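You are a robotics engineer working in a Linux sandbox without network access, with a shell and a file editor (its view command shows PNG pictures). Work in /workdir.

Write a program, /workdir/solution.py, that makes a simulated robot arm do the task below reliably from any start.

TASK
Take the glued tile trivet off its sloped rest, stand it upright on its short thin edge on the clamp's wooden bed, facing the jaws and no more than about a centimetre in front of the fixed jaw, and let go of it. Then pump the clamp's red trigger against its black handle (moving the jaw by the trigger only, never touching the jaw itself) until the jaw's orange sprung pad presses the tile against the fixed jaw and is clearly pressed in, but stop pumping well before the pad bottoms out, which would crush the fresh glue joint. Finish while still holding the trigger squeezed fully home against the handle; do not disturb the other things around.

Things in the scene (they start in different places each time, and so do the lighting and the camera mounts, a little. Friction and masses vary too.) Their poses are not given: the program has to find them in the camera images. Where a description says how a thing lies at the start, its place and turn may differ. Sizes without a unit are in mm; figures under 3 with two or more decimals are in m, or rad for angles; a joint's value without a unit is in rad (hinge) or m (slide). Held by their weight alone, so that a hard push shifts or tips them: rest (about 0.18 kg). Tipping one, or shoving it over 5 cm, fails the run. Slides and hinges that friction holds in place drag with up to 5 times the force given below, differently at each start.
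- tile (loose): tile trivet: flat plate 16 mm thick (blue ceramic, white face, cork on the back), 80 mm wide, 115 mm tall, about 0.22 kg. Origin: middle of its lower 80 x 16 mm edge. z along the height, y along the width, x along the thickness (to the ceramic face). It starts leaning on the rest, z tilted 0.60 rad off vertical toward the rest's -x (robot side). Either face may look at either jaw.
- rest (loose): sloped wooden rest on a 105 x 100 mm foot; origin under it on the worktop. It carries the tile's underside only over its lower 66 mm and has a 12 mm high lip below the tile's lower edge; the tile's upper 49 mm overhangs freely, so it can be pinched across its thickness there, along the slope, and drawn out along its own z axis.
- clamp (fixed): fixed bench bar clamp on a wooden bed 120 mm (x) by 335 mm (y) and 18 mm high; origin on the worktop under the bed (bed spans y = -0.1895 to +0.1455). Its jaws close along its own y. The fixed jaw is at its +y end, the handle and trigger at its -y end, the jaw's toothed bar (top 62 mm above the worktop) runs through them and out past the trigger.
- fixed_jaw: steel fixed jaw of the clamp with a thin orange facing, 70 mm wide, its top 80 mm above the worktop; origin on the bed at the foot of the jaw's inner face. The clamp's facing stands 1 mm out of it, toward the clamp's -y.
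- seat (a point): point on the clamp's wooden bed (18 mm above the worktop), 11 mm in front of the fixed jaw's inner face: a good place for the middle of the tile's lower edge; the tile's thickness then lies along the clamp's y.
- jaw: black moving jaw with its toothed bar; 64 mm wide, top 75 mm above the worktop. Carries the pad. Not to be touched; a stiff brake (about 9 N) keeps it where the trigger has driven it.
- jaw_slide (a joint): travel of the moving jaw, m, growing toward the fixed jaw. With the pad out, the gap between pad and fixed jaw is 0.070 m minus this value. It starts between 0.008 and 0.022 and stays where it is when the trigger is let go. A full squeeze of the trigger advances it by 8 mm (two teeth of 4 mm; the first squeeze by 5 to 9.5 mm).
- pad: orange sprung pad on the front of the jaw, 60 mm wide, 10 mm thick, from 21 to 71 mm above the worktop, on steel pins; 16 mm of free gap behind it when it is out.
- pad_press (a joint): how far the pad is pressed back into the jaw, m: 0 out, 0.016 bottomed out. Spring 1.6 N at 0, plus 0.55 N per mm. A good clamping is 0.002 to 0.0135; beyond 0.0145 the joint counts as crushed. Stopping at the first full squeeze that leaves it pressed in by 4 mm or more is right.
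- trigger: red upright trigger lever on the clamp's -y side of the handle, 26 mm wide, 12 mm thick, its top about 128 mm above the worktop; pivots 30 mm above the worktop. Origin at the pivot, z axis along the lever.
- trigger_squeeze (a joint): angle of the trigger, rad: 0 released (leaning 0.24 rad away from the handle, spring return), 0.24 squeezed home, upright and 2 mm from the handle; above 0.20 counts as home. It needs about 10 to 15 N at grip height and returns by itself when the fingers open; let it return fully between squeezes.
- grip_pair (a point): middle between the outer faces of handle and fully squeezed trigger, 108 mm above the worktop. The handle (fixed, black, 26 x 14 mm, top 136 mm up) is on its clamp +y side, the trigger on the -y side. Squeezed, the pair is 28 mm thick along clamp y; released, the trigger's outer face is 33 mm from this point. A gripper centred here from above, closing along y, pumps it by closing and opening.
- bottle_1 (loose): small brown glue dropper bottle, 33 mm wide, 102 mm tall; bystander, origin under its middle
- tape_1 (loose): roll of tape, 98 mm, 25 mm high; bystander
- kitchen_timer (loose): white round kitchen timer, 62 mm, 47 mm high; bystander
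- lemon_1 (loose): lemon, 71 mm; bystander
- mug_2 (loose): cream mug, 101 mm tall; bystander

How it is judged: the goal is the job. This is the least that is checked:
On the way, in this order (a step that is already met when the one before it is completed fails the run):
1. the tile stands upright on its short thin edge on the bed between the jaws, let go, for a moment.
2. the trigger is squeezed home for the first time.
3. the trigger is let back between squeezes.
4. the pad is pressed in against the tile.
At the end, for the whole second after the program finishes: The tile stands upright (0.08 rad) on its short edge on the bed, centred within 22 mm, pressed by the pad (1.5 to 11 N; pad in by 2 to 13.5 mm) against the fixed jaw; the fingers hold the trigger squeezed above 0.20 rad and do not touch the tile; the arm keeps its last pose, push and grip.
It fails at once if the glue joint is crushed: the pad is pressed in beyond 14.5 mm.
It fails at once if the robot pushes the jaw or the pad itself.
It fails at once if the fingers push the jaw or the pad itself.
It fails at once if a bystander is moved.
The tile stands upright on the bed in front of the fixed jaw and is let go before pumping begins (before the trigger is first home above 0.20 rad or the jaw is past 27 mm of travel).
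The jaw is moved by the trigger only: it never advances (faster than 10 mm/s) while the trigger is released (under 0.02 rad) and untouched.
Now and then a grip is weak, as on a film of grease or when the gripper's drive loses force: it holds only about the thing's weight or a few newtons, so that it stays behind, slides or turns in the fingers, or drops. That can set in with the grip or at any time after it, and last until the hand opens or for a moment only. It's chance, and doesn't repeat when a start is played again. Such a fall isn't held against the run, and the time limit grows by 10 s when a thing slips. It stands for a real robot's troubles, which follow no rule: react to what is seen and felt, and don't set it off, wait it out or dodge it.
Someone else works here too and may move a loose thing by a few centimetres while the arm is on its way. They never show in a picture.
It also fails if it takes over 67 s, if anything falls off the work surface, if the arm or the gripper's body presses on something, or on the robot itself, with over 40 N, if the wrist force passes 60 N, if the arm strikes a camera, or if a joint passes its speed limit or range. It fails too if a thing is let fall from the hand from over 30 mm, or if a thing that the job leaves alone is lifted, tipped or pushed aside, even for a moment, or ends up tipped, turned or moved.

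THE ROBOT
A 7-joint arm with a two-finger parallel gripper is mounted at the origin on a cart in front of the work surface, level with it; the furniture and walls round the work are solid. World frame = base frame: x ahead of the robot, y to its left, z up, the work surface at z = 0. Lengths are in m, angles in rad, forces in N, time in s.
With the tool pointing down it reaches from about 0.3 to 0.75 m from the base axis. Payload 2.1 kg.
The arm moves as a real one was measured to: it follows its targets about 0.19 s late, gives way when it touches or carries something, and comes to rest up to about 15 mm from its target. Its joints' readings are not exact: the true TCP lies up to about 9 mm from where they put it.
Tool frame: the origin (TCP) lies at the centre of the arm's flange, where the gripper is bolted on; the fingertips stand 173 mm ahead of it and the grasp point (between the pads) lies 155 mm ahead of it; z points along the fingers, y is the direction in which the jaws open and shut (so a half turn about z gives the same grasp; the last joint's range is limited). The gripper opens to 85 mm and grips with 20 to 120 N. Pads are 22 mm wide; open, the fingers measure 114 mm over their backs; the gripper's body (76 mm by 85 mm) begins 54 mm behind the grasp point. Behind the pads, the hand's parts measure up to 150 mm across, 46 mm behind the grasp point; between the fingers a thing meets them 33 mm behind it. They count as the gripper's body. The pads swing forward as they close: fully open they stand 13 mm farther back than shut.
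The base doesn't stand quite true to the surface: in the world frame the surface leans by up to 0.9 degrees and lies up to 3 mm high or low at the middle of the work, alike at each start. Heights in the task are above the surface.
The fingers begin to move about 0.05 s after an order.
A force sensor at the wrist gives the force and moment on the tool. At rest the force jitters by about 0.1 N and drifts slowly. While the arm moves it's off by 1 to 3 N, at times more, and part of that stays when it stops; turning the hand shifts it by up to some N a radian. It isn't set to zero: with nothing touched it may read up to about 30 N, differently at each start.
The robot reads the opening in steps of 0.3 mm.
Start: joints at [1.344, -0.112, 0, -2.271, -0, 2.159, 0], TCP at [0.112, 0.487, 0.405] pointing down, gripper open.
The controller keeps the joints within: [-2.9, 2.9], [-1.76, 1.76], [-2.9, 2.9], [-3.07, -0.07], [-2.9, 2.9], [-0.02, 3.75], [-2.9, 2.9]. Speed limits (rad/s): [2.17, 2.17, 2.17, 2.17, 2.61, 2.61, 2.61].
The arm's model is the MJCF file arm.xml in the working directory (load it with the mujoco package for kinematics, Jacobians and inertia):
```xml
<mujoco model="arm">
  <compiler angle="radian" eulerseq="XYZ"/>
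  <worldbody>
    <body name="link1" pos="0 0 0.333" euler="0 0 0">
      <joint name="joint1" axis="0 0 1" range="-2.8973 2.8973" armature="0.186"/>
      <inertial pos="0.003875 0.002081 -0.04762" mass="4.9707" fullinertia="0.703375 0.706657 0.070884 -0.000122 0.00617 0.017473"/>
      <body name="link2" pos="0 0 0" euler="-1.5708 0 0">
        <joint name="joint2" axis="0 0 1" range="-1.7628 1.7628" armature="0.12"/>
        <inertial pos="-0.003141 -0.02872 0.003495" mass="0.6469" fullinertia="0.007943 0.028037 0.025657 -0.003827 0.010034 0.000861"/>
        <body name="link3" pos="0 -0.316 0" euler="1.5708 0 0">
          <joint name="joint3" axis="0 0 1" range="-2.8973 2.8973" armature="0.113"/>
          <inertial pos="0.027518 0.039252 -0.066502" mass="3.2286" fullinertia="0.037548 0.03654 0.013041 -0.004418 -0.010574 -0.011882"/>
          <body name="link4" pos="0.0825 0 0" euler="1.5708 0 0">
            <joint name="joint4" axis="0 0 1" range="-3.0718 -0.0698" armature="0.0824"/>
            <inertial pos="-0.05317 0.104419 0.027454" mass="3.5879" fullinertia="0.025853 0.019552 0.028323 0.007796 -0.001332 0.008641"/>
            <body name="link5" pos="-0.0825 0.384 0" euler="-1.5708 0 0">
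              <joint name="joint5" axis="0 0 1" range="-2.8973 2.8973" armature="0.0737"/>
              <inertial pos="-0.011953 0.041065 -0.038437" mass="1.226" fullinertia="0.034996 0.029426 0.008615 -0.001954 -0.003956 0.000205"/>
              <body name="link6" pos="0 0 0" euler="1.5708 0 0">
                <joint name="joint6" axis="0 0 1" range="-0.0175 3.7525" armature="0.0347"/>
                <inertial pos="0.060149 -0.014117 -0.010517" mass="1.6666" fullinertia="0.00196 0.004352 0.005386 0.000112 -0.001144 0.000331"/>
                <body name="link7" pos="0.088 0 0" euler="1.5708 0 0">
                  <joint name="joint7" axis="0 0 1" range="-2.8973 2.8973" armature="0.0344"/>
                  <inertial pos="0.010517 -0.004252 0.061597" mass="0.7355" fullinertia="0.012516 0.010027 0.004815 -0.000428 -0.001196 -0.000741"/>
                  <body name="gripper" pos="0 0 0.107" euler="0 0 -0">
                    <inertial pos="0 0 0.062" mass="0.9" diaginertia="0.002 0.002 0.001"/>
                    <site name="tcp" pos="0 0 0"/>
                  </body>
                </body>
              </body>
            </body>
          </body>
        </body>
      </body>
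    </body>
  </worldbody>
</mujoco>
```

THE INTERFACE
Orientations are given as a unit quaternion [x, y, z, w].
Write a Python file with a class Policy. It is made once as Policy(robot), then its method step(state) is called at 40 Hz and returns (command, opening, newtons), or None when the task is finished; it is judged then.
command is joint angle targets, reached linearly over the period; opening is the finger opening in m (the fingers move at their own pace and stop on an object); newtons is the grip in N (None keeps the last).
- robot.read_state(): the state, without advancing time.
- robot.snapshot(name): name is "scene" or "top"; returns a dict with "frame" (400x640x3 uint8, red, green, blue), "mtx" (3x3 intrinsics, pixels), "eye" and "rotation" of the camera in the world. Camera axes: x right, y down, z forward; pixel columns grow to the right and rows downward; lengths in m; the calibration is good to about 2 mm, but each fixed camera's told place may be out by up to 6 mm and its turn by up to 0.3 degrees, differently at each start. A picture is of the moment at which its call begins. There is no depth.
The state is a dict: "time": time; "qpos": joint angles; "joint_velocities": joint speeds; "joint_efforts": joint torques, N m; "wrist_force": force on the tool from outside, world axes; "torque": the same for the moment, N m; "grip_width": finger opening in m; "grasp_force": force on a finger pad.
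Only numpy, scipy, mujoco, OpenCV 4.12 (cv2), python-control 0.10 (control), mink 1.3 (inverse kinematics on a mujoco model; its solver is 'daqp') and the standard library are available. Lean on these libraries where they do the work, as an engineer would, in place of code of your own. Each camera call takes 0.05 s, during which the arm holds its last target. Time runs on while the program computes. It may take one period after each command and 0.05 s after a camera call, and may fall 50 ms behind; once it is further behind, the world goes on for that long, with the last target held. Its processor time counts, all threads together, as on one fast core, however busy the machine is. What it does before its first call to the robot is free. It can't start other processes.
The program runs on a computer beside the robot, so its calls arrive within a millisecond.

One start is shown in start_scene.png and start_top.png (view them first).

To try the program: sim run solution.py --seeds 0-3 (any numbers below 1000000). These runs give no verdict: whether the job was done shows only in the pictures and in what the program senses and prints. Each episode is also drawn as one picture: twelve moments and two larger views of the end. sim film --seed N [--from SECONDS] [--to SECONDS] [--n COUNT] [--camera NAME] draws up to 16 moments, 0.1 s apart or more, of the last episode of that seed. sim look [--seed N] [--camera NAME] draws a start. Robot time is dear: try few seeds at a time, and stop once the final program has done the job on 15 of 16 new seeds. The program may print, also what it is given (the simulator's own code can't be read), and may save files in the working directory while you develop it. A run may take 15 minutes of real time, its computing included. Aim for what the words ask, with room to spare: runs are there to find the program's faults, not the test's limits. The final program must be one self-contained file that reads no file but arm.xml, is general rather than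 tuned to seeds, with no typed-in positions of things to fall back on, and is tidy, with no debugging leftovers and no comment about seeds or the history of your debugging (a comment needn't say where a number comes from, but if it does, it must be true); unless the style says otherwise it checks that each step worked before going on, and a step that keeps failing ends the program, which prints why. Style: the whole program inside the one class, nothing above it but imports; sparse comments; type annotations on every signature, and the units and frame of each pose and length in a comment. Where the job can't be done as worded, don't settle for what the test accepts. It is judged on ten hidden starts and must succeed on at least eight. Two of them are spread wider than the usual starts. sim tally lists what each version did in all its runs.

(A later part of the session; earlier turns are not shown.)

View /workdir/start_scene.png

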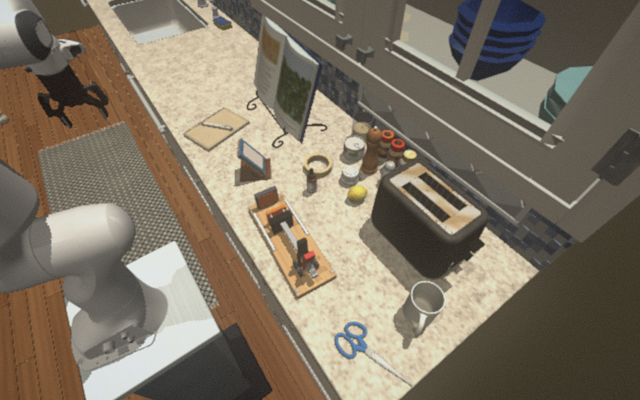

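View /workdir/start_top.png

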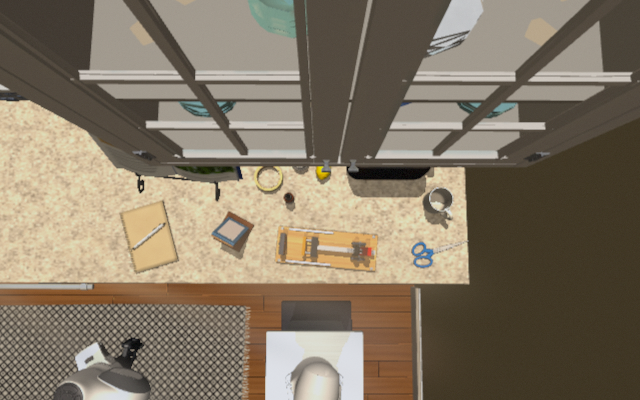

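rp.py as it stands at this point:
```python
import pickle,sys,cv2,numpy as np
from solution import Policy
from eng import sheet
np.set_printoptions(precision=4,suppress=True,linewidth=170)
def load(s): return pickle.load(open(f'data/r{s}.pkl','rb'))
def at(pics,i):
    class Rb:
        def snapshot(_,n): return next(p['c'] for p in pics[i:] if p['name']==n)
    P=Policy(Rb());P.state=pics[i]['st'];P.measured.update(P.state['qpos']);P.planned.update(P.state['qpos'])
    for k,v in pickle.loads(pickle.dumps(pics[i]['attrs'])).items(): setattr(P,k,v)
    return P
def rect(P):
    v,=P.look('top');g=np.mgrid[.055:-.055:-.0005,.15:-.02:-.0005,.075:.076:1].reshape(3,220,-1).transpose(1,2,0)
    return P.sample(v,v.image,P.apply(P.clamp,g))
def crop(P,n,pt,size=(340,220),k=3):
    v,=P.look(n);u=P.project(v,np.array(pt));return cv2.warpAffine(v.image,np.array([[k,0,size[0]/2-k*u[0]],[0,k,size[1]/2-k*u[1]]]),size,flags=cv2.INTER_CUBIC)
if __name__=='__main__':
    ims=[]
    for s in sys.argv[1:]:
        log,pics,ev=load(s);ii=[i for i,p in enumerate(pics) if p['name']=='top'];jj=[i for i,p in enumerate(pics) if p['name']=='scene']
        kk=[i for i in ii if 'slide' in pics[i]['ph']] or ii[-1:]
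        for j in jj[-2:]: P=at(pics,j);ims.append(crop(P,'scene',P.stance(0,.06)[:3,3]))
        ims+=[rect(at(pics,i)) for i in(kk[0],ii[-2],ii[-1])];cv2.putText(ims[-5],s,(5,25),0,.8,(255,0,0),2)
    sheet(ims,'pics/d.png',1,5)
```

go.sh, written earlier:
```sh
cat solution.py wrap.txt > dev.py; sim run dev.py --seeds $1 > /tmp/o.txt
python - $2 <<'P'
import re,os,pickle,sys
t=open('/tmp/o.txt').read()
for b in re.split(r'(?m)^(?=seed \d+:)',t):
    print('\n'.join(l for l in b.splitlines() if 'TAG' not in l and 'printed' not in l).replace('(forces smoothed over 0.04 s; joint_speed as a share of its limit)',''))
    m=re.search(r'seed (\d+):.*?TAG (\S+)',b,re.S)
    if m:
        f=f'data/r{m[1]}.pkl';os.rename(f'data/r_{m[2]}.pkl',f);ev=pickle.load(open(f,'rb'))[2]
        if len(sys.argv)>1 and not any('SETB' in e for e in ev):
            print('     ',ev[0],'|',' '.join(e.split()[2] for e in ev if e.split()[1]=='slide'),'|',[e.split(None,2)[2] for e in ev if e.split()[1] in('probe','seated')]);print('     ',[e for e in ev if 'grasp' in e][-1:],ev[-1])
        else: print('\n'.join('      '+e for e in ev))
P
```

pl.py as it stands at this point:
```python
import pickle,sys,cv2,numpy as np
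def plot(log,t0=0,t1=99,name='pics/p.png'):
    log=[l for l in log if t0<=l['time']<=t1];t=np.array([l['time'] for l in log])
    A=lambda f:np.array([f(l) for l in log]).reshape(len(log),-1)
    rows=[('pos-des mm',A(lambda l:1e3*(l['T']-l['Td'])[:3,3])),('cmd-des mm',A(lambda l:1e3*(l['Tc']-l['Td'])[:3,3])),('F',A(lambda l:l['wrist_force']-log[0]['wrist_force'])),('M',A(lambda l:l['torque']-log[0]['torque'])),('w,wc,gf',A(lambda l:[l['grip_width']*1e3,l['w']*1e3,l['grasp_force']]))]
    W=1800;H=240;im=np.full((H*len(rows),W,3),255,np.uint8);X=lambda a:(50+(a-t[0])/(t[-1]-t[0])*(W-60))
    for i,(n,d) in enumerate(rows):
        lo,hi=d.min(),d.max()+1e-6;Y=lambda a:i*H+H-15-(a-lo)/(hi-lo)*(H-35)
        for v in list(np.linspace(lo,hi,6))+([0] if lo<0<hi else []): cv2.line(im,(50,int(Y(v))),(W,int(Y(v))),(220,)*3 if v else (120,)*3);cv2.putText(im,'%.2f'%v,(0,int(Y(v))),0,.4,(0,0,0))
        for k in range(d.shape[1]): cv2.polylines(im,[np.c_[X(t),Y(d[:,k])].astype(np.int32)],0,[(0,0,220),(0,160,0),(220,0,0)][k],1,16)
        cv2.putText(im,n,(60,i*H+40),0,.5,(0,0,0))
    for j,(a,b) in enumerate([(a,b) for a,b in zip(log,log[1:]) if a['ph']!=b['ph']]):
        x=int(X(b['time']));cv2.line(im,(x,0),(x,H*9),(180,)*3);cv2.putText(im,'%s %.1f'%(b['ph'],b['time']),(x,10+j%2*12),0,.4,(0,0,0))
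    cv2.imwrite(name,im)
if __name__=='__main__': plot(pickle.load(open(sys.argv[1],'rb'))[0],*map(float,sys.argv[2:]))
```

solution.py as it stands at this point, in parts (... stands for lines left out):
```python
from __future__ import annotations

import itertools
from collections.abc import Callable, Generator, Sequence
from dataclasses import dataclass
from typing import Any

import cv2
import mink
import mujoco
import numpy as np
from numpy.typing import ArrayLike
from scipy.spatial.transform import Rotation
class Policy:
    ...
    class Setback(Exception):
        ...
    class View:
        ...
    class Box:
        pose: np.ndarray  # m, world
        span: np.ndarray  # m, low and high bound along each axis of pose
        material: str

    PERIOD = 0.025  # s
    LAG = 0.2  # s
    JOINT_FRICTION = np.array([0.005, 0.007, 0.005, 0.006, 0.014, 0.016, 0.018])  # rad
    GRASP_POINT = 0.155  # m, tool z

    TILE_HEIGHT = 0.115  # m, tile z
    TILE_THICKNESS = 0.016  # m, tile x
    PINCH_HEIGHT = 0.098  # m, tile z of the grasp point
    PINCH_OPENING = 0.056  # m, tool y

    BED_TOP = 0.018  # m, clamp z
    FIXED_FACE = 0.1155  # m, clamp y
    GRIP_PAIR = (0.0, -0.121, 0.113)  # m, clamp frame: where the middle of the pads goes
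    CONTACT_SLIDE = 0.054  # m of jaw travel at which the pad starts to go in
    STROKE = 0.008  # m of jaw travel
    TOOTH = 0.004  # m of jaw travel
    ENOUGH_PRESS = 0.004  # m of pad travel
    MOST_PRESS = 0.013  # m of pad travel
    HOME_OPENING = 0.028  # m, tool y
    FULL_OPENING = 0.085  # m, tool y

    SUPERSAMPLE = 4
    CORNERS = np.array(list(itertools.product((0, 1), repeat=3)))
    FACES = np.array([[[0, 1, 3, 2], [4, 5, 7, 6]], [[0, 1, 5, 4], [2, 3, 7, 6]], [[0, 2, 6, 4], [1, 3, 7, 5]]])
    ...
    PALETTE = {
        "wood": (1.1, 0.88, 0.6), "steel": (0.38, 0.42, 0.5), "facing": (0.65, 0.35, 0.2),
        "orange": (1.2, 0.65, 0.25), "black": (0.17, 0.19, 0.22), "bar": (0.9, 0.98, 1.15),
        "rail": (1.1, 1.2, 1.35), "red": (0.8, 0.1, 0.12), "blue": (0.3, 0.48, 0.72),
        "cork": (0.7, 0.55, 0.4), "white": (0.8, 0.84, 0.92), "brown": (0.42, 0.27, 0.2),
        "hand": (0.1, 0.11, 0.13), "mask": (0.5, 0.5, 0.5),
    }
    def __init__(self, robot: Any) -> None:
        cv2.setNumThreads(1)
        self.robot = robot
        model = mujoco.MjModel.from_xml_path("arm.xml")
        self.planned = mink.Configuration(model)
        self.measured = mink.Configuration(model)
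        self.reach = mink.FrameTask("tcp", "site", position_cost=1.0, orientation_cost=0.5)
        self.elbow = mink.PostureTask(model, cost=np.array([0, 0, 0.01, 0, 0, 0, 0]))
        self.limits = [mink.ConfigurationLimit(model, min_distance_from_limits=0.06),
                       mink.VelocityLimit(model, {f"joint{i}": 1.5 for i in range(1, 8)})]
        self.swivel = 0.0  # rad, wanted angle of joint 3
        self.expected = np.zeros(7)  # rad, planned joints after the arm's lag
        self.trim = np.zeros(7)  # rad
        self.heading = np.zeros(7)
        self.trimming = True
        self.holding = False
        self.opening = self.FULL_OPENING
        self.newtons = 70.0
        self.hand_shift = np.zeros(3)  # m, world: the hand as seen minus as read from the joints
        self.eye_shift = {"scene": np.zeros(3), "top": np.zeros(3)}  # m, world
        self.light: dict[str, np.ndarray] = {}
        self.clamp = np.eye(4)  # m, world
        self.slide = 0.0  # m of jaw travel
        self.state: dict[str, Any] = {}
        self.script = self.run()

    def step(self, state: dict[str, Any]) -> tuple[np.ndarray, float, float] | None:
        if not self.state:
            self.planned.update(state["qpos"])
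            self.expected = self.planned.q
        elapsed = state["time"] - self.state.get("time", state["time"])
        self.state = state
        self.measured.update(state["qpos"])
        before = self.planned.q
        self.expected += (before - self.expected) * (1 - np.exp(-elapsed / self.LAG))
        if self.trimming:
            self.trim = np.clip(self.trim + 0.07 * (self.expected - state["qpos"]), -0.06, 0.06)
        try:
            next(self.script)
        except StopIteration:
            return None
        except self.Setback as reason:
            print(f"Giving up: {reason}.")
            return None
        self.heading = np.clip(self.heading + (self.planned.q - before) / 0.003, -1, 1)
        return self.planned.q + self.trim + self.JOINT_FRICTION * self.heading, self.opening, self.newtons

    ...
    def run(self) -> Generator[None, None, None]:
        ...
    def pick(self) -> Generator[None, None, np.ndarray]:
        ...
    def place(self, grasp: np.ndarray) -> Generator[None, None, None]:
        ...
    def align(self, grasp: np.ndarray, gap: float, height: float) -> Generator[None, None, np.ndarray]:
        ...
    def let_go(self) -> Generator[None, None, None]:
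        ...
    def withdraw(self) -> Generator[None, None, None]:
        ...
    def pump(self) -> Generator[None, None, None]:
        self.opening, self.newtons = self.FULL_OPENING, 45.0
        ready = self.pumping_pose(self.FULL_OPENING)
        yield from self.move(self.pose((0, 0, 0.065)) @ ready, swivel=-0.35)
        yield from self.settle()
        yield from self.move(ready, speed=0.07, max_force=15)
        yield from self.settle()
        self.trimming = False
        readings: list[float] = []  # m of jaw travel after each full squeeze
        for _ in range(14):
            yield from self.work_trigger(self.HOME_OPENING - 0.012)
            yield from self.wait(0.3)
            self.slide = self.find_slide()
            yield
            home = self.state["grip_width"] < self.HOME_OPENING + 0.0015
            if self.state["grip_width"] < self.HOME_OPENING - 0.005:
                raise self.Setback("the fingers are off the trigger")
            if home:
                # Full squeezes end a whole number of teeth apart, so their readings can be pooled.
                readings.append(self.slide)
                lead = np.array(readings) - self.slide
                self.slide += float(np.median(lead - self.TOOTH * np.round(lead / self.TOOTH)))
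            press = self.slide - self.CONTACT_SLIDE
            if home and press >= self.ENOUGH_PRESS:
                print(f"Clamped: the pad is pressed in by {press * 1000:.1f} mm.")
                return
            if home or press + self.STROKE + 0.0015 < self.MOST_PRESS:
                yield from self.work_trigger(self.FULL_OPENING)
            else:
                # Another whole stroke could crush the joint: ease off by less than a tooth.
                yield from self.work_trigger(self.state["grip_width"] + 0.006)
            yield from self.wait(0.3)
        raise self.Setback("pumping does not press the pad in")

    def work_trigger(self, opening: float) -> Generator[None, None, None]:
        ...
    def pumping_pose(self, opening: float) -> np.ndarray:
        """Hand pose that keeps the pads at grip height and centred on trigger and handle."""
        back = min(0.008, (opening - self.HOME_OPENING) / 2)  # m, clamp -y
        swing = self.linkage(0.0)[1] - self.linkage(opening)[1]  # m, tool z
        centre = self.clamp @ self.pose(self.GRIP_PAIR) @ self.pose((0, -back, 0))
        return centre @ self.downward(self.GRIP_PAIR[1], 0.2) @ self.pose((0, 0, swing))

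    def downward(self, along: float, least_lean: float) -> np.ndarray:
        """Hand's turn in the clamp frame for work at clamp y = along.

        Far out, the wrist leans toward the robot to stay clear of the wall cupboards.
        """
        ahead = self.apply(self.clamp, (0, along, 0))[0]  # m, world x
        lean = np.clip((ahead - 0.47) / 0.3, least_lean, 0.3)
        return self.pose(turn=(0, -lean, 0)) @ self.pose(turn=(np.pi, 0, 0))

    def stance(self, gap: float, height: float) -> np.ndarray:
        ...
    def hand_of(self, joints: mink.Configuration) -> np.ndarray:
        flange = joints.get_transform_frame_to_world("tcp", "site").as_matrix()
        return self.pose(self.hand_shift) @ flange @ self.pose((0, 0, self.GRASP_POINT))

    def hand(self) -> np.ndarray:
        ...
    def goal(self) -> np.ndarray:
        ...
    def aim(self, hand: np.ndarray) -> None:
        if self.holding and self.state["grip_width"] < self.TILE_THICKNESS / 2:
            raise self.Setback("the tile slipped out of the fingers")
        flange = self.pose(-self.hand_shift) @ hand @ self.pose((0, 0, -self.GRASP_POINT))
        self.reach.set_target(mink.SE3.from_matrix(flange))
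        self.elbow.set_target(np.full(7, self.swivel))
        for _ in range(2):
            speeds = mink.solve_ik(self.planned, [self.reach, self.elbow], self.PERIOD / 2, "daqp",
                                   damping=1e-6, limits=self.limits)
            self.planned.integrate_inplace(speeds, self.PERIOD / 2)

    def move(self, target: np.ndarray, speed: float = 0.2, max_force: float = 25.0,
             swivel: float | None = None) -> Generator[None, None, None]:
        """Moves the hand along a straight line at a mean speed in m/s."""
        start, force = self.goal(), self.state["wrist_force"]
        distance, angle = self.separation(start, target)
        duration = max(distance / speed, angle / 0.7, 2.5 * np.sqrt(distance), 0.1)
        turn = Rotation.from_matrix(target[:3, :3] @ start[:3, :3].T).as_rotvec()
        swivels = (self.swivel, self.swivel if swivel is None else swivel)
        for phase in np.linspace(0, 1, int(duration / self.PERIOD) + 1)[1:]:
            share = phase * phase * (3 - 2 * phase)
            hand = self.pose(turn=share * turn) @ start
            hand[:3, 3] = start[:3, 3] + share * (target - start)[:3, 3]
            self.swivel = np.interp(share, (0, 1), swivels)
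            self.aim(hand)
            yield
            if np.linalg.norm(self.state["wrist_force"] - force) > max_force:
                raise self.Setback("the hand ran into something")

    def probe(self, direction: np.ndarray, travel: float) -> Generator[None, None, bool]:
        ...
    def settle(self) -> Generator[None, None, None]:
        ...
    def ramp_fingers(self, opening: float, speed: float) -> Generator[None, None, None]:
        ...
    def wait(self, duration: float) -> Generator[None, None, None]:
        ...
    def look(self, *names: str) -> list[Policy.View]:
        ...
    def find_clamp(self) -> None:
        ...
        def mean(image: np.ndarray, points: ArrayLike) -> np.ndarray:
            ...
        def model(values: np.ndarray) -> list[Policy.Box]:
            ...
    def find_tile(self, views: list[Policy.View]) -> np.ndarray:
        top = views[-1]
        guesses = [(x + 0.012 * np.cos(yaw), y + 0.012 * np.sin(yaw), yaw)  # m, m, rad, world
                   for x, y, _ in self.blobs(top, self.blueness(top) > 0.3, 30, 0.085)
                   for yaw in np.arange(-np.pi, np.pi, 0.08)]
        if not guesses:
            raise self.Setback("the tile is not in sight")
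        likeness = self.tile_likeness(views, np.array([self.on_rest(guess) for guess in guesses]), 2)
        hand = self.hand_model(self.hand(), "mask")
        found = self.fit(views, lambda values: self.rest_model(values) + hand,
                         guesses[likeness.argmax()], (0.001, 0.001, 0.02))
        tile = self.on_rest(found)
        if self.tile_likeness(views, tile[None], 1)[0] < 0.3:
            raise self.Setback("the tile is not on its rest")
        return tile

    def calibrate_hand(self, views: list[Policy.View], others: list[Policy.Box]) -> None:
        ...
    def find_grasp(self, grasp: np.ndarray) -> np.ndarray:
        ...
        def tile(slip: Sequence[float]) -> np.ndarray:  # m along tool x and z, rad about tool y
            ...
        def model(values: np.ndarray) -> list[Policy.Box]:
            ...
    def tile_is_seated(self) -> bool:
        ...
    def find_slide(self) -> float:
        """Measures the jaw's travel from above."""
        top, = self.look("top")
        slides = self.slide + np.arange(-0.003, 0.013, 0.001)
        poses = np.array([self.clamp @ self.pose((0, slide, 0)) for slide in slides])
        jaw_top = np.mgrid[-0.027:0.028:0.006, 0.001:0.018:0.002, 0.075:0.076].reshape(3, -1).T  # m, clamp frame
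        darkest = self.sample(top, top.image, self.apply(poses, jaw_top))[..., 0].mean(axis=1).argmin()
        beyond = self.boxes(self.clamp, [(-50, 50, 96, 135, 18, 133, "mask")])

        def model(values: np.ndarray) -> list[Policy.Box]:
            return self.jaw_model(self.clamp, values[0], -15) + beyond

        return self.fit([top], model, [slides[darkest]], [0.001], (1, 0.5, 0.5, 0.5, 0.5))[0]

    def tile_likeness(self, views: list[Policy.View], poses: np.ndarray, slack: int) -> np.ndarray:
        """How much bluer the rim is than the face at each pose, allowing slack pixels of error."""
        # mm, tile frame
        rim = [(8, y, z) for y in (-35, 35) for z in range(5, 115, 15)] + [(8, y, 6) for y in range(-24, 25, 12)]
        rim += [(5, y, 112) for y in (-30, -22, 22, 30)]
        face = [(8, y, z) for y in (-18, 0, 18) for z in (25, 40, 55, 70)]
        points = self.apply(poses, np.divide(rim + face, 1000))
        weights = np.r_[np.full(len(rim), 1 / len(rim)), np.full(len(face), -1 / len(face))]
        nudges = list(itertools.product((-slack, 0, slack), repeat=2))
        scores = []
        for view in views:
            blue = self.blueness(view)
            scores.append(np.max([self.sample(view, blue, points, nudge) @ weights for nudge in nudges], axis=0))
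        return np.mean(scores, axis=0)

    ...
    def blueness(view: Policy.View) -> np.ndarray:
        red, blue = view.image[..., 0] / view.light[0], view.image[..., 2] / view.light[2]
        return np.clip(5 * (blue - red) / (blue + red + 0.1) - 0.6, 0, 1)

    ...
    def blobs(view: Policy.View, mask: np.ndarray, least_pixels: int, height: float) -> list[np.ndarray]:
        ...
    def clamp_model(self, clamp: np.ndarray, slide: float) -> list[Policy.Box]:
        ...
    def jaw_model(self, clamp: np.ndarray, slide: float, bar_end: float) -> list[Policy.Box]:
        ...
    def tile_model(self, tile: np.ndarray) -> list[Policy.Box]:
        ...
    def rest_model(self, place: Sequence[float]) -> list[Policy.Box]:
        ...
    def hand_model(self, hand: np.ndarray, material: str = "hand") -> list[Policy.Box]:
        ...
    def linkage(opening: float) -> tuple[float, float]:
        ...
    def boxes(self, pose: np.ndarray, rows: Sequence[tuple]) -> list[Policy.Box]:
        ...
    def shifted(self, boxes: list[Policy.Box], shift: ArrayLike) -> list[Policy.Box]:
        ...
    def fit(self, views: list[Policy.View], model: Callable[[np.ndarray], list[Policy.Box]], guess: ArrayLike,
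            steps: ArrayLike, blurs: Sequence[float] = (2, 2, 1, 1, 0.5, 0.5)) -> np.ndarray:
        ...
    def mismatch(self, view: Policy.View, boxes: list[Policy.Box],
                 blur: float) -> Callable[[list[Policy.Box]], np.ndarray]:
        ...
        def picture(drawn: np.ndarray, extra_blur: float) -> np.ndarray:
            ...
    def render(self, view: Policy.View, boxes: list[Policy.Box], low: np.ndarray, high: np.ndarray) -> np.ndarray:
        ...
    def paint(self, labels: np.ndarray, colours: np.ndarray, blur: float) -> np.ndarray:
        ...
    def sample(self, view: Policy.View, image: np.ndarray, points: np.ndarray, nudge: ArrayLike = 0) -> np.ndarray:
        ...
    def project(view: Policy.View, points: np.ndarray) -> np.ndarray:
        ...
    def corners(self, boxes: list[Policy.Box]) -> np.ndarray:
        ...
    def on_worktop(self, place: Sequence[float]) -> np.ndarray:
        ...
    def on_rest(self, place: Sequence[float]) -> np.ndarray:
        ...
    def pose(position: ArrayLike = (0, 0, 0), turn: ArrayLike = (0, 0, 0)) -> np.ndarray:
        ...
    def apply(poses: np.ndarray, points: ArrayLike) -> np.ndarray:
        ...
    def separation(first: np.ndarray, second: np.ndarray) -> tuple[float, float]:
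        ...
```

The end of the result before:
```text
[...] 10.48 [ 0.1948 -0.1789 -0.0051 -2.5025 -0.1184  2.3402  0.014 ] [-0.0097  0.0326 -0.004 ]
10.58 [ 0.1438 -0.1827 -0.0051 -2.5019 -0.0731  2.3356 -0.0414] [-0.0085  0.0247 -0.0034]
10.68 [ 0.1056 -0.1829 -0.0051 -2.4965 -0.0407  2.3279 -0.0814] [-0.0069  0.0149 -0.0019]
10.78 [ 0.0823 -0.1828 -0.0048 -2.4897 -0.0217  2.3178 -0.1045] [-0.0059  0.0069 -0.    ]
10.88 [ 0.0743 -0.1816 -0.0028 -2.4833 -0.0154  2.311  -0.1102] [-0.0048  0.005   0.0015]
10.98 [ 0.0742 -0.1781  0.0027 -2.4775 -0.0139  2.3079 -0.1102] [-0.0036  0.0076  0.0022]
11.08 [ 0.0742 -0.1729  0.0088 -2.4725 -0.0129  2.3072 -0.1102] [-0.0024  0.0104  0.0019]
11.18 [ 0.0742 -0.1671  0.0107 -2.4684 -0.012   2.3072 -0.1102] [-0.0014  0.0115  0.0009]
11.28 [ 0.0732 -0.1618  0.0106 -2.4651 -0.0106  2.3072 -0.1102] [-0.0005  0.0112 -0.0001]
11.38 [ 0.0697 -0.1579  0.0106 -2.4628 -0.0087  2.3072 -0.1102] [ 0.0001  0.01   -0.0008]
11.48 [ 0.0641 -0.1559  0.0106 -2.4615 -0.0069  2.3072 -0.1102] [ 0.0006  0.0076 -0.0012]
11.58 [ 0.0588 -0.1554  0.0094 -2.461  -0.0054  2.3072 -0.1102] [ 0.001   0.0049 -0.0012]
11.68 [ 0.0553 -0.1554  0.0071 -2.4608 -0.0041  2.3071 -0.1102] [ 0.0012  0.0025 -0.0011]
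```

```bash
cd /workdir; cat > ed.py <<'E'
class Ed:
    def __init__(s,f='solution.py'): s.f=f;s.t=open(f).read()
    def r(s,a,b):
        assert s.t.count(a)==1,(s.t.count(a),a);s.t=s.t.replace(a,b)
    def between(s,a,b,new):
        i=s.t.index(a);j=s.t.index(b,i);s.t=s.t[:i]+new+s.t[j:]
    def w(s): open(s.f,'w').write(s.t)
E
python - <<'E'
from ed import Ed
e=Ed()
e.r("import itertools\n","import itertools\nfrom collections import deque\n")
e.between("    LAG = 0.2","    GRASP_POINT","""    JOINT_FRICTION = np.array([0.008, 0.008, 0.007, 0.007, 0.018, 0.018, 0.02])  # rad
    LOAD_SAG = np.array([0, 0.009, 0, -0.004, 0, 0, 0])  # rad, under the tile's weight
""")
e.between("        self.swivel = 0.0","        self.trim =","""        self.recent: deque[np.ndarray] = deque(maxlen=15)  # rad, planned joints of the last periods
""")
e.r("        self.limits =","        self.elbow.set_target(np.zeros(7))\n        self.limits =")
e.between("            self.expected = self.planned.q","        try:","""        self.state = state
        self.measured.update(state["qpos"])
        before = self.planned.q
        self.recent.append(before)
        # The arm lags by about half the window; its resting error is learnt only while it is slow.
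        if self.trimming and np.ptp(self.recent, axis=0).max() < 0.025:
            self.trim = np.clip(self.trim + 0.06 * (np.mean(self.recent, axis=0) - state["qpos"]), -0.05, 0.05)
""")
e.r("        return self.planned.q + self.trim + self.JOINT_FRICTION * self.heading, self.opening, self.newtons","""        command = self.planned.q + self.trim + self.JOINT_FRICTION * self.heading - self.LOAD_SAG * self.holding
        return command, self.opening, self.newtons""")
e.r("        self.elbow.set_target(np.full(7, self.swivel))\n","")
e.r("max_force: float = 25.0,\n             swivel: float | None = None)","max_force: float = 25.0)")
e.r("        swivels = (self.swivel, self.swivel if swivel is None else swivel)\n","")
e.r("            self.swivel = np.interp(share, (0, 1), swivels)\n","")
e.r(", swivel=-0.35","")
e.r("        return centre @ self.downward(self.GRIP_PAIR[1], 0.2) @ self.pose((0, 0, swing))","""        # Leaning the wrist toward the robot, as far as the elbow allows, leaves the jaw in view from above.
        lean = min(np.clip(0.22 + 0.7 * self.clamp[1, 0], 0.15, 0.36), (np.hypot(*centre[:2, 3]) - 0.36) / 0.26)
        return centre @ self.downward(self.GRIP_PAIR[1], lean) @ self.pose((0, 0, swing))""")
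e.r("lean = np.clip((ahead - 0.47) / 0.3, least_lean, 0.3)","lean = max(np.clip((ahead - 0.47) / 0.3, 0, 0.3), least_lean)")
e.r("ENOUGH_PRESS = 0.004 ","ENOUGH_PRESS = 0.0035 ")
e.r("+ 0.1) - 0.6, 0, 1)","+ 0.1) - 0.35, 0, 1)")
e.r("self.blueness(top) > 0.3","self.blueness(top) > 0.5")
e.between("        slides = self.slide + np.arange","    def tile_likeness",'''        slides = np.arange(self.slide - 0.004, 0.07, 0.001)
        poses = np.array([self.clamp @ self.pose((0, slide, 0)) for slide in slides])

        def colour(low: float, high: float) -> np.ndarray:  # m, jaw y, on the side away from the arm
            strip = np.mgrid[0:0.028:0.004, low:high:0.002, 0.073:0.074].reshape(3, -1).T
            return self.sample(top, top.image, self.apply(poses, strip)).mean(axis=1)

        contrast = colour(0.023, 0.036) @ (1, 0, -1) - colour(0.001, 0.018) @ (3, 0, -1)
        wrist = self.pose(self.hand_shift) @ self.measured.get_transform_frame_to_world("link5", "body").as_matrix()
        hidden = (self.boxes(self.clamp, [(-50, 50, 96, 135, 18, 133, "mask")])
                  + self.boxes(wrist, [(-45, 45, -60, 125, -200, 45, "mask")]))

        def model(values: np.ndarray) -> list[Policy.Box]:
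            return self.jaw_model(self.clamp, values[0], -15) + hidden

        return self.fit([top], model, [slides[contrast.argmax()]], [0.001], (1, 0.5, 0.5, 0.5, 0.5))[0]

''')
e.w()
e=Ed('wrap.txt');e.r("Tc=Td,","Tc=Td,trim=s.trim.copy(),qd=s.planned.q,cmd=None if o is None else o[0],");e.w()
e=Ed('pl.py');e.r("('cmd-des mm',A(lambda l:1e3*(l['Tc']-l['Td'])[:3,3]))","('trim 2,4,6',A(lambda l:1e3*l['trim'][[1,3,5]]))");e.r("1e3*(l['T']-l['Td'])[:3,3]","np.clip(1e3*(l['T']-l['Td'])[:3,3],-15,15)");e.w()
E
bash go.sh 4-9; python rp.py 4 5 6 7 8 9; python pl.py data/r4.pkl 0 28
```

View /workdir/pics/d.png

View /workdir/pics/p.png

```text

seed 4: ran (36.73 s, 1.8 s of it while the program computed)
  peaks : {'wrist_N': 10.75, 'joint_speed': 0.35}
    Clamped: the pad is pressed in by 10.2 mm.
      0.0 clamp [ 0.4204 -0.0954] -0.004 slide 19.5
      0.0 tile [0.5223 0.2072 0.019 ] [-0.4445  0.3482  0.8253] like 0.82
      3.6 tile [0.5221 0.2077 0.019 ] [-0.4462  0.346   0.8253] like 0.82
      3.6 shift [-0.0102  0.0061  0.0011]
      7.8 grasp [-0.      0.0006  0.0963] [ 0.      0.0318 -0.9995] shift [-0.0098  0.0061  0.0003] like 0.58
      10.8 grasp [-0.     -0.0026  0.0911] [ 0.      0.0344 -0.9994] shift [-0.0089  0.0061 -0.0035] like 0.31
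      13.1 grasp [-0.     -0.0003  0.0973] [ 0.      0.041  -0.9992] shift [-0.008   0.0061 -0.    ] like 0.29
      14.8 probe True went 12.1
      16.0 grasp [-0.      0.0007  0.0995] [ 0.      0.0337 -0.9994] shift [-0.0068  0.0062  0.0015] like 0.31
      17.6 probe True went 10.4
      19.3 seated True 0.36
      24.4 slide 24.5 w 27.3 f 49 [ 0.0017 -0.1208  0.1124]
      26.6 slide 32.4 w 27.3 f 49 [ 0.0014 -0.1208  0.1134]
      28.8 slide 40.3 w 27.3 f 49 [ 0.0014 -0.1208  0.1134]
      30.9 slide 48.1 w 27.3 f 49 [ 0.0014 -0.1208  0.1134]
      33.1 slide 55.7 w 27.3 f 49 [ 0.0014 -0.1208  0.1135]
      35.4 slide 63.7 w 27.3 f 49 [ 0.0014 -0.1208  0.1135]
seed 5: ran (39.93 s, 1.93 s of it while the program computed)
  peaks : {'wrist_N': 9.73, 'joint_speed': 0.44}
    Clamped: the pad is pressed in by 9.1 mm.
      0.0 clamp [ 0.494  -0.1426] 0.174 slide 9.0
      0.0 tile [0.5552 0.1387 0.019 ] [-0.5038  0.255   0.8253] like 0.78
      4.0 tile [0.5549 0.1394 0.019 ] [-0.5064  0.2498  0.8253] like 0.79
      4.0 shift [-0.0034  0.0044 -0.0016]
      8.3 grasp [0.     0.0002 0.0995] [ 0.      0.0353 -0.9994] shift [-0.0044  0.0044  0.0003] like 0.57
      11.2 grasp [0.     0.0008 0.0969] [ 0.      0.0614 -0.9981] shift [-0.0032  0.0044  0.0011] like 0.6
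      13.5 grasp [0.     0.001  0.0966] [ 0.      0.01   -0.9999] shift [-0.003   0.0044  0.0018] like 0.61
      15.3 probe True went 9.7
      16.6 grasp [0.     0.0013 0.0957] [ 0.      0.0193 -0.9998] shift [-0.0016  0.0061 -0.0017] like 0.61
      18.3 probe True went 4.9
      20.0 seated True 0.6
      25.3 slide 15.8 w 27.3 f 45 [ 0.0015 -0.1214  0.1063]
      27.5 slide 23.3 w 27.3 f 45 [-0.0004 -0.1214  0.1075]
      29.7 slide 31.2 w 27.3 f 45 [-0.0004 -0.1214  0.1075]
      31.9 slide 39.1 w 27.3 f 45 [-0.0004 -0.1214  0.1076]
      34.1 slide 47.1 w 27.3 f 45 [-0.0004 -0.1214  0.1076]
      36.3 slide 54.5 w 27.3 f 46 [-0.0004 -0.1214  0.1075]
      38.5 slide 61.9 w 27.3 f 46 [-0.0004 -0.1214  0.1076]
seed 6: ran (37.65 s, 1.68 s of it while the program computed)
  peaks : {'wrist_N': 10.9, 'joint_speed': 0.39}
    Clamped: the pad is pressed in by 6.4 mm.
      0.0 clamp [ 0.4192 -0.0469] -0.155 slide 13.8
      0.0 tile [0.4989 0.2387 0.019 ] [-0.5484  0.1346  0.8253] like 0.71
      3.5 tile [0.4989 0.2389 0.019 ] [-0.5484  0.1344  0.8253] like 0.71
      3.5 shift [-0.0031  0.0029  0.0019]
      8.2 grasp [0.     0.0033 0.0943] [ 0.     -0.0046 -1.    ] shift [-0.0029  0.0029  0.0011] like 0.51
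      11.9 grasp [0.     0.0048 0.095 ] [ 0.     -0.0144 -0.9999] shift [-0.0017  0.0029  0.0036] like 0.56
      14.1 grasp [-0.      0.0041  0.0977] [ 0.     -0.0037 -1.    ] shift [-0.0021  0.0029  0.0032] like 0.42
      15.9 probe True went 8.2
      16.5 grasp [-0.      0.0031  0.0984] [ 0.      0.0028 -1.    ] shift [-0.0014  0.0051  0.0004] like 0.52
      18.3 probe True went 9.4
      20.0 seated True 0.54
      25.3 slide 20.5 w 27.3 f 48 [ 0.0011 -0.1208  0.1095]
      27.5 slide 28.3 w 27.3 f 48 [ 0.0043 -0.1208  0.1142]
      29.7 slide 36.4 w 27.3 f 48 [ 0.0037 -0.1208  0.1135]
      31.9 slide 44.4 w 27.3 f 48 [ 0.0036 -0.1208  0.1135]
      34.1 slide 52.1 w 27.3 f 48 [ 0.0035 -0.1208  0.1136]
      36.3 slide 59.8 w 27.3 f 48 [ 0.0035 -0.1208  0.1135]
seed 7: ran (39.48 s, 1.71 s of it while the program computed)
  peaks : {'wrist_N': 9.22, 'joint_speed': 0.3}
    Clamped: the pad is pressed in by 10.2 mm.
      0.0 clamp [ 0.467  -0.0105] -0.107 slide 9.9
      0.0 tile [0.5281 0.2905 0.019 ] [-0.4684  0.3154  0.8253] like 0.86
      3.4 tile [0.528  0.2908 0.019 ] [-0.469   0.3144  0.8253] like 0.87
      3.4 shift [-0.0051  0.0019  0.0014]
      7.6 grasp [-0.      0.0061  0.0971] [ 0.      0.0396 -0.9992] shift [-0.005   0.0019  0.0017] like 0.66
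      10.9 grasp [0.     0.0057 0.0933] [ 0.      0.0277 -0.9996] shift [-0.0028  0.0019  0.002 ] like 0.4
      13.2 grasp [0.     0.0036 0.0972] [ 0.      0.0519 -0.9987] shift [-0.004   0.0019  0.0003] like 0.31
      15.0 probe True went 7.2
      16.2 grasp [0.     0.0022 0.0922] [ 0.      0.0557 -0.9984] shift [-0.0035  0.0056 -0.0051] like 0.37
      17.9 probe True went 9.3
      19.6 seated True 0.4
      24.9 slide 16.4 w 27.3 f 48 [ 0.0015 -0.1214  0.1087]
      27.1 slide 24.2 w 27.1 f 47 [ 0.0053 -0.1213  0.1126]
      29.3 slide 32.3 w 27.3 f 47 [ 0.0055 -0.1213  0.1123]
      31.5 slide 40.4 w 27.1 f 47 [ 0.0056 -0.1213  0.1123]
      33.7 slide 47.9 w 27.1 f 47 [ 0.0056 -0.1213  0.1122]
      35.9 slide 55.6 w 27.3 f 48 [ 0.0057 -0.1213  0.1123]
      38.1 slide 63.4 w 27.3 f 48 [ 0.0056 -0.1214  0.1124]
seed 8: ran (38.93 s, 1.71 s of it while the program computed)
  peaks : {'wrist_N': 9.57, 'joint_speed': 0.41}
    Clamped: the pad is pressed in by 10.2 mm.
      0.0 clamp [ 0.4475 -0.0234] 0.114 slide 8.9
      0.0 tile [0.5117 0.2067 0.019 ] [-0.3408  0.4502  0.8253] like 0.82
      3.7 tile [0.5115 0.2069 0.019 ] [-0.3415  0.4497  0.8253] like 0.85
      3.7 shift [-0.0032  0.0045 -0.0019]
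      8.5 grasp [0.     0.0029 0.0981] [ 0.      0.0106 -0.9999] shift [-0.0033  0.0045 -0.0021] like 0.7
      11.2 grasp [0.     0.0033 0.0928] [ 0.     -0.0123 -0.9999] shift [-0.0005  0.0045 -0.0031] like 0.3
      12.8 grasp [0.     0.0027 0.0975] [ 0.      0.0313 -0.9995] shift [ 0.0013  0.0045 -0.0028] like 0.3
      14.9 probe True went 13.4
      16.1 grasp [0.     0.0031 0.0978] [ 0.      0.0222 -0.9998] shift [ 0.0008  0.003  -0.0001] like 0.28
      17.6 probe True went 12.2
      19.2 seated True 0.34
      24.4 slide 16.1 w 27.3 f 46 [-0.0006 -0.1205  0.1036]
      26.6 slide 24.3 w 27.3 f 45 [-0.0019 -0.1205  0.1042]
      28.8 slide 32.4 w 27.3 f 45 [-0.0019 -0.1205  0.1041]
      31.0 slide 40.2 w 27.3 f 45 [-0.0019 -0.1205  0.1042]
      33.2 slide 47.7 w 27.3 f 45 [-0.0019 -0.1205  0.1042]
      35.4 slide 55.6 w 27.3 f 46 [-0.0019 -0.1205  0.1042]
      37.6 slide 64.3 w 27.3 f 47 [-0.0019 -0.1206  0.1043]
seed 9: ran (37.31 s, 1.78 s of it while the program computed)
  peaks : {'wrist_N': 10.66, 'joint_speed': 0.36}
    Clamped: the pad is pressed in by 6.4 mm.
seed 4 drawn, picture: /workdir/pics/film_26_4.png
seed 5 drawn, picture: /workdir/pics/film_26_5.png
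seed 6 drawn, picture: /workdir/pics/film_26_6.png
seed 7 drawn, picture: /workdir/pics/film_26_7.png
seed 8 drawn, picture: /workdir/pics/film_26_8.png
seed 9 drawn, picture: /workdir/pics/film_26_9.png
6 run
      0.0 clamp [0.4404 0.0081] 0.042 slide 15.8
      0.0 tile [0.5178 0.3434 0.019 ] [-0.5159  0.2294  0.8253] like 0.84
      3.3 tile [0.5177 0.3436 0.019 ] [-0.5168  0.2276  0.8253] like 0.84
      3.3 shift [-0.0032  0.007   0.0024]
      7.6 grasp [-0.      0.0046  0.0953] [ 0.     -0.0119 -0.9999] shift [-0.0029  0.007   0.0021] like 0.6
      10.9 grasp [-0.      0.0016  0.0899] [ 0.      0.0085 -1.    ] shift [-0.0004  0.007   0.0002] like 0.72
      13.3 grasp [-0.      0.0017  0.0953] [ 0.      0.0376 -0.9993] shift [0.0003 0.007  0.0003] like 0.61
      15.2 probe True went 9.2
      16.4 grasp [-0.      0.0011  0.0952] [ 0.      0.0387 -0.9993] shift [ 0.0002  0.0079 -0.0014] like 0.66
      18.0 probe True went 8.3
      19.6 seated True 0.74
      24.9 slide 20.3 w 27.3 f 49 [ 0.003  -0.1209  0.1101]
      27.1 slide 28.4 w 27.3 f 48 [ 0.0024 -0.1208  0.111 ]
      29.3 slide 36.7 w 27.3 f 48 [ 0.0023 -0.1209  0.1109]
      31.5 slide 44.6 w 27.3 f 48 [ 0.0023 -0.1209  0.111 ]
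      33.7 slide 52.2 w 27.3 f 48 [ 0.0023 -0.1209  0.111 ]
      35.9 slide 60.5 w 27.3 f 49 [ 0.0023 -0.1209  0.111 ]
```

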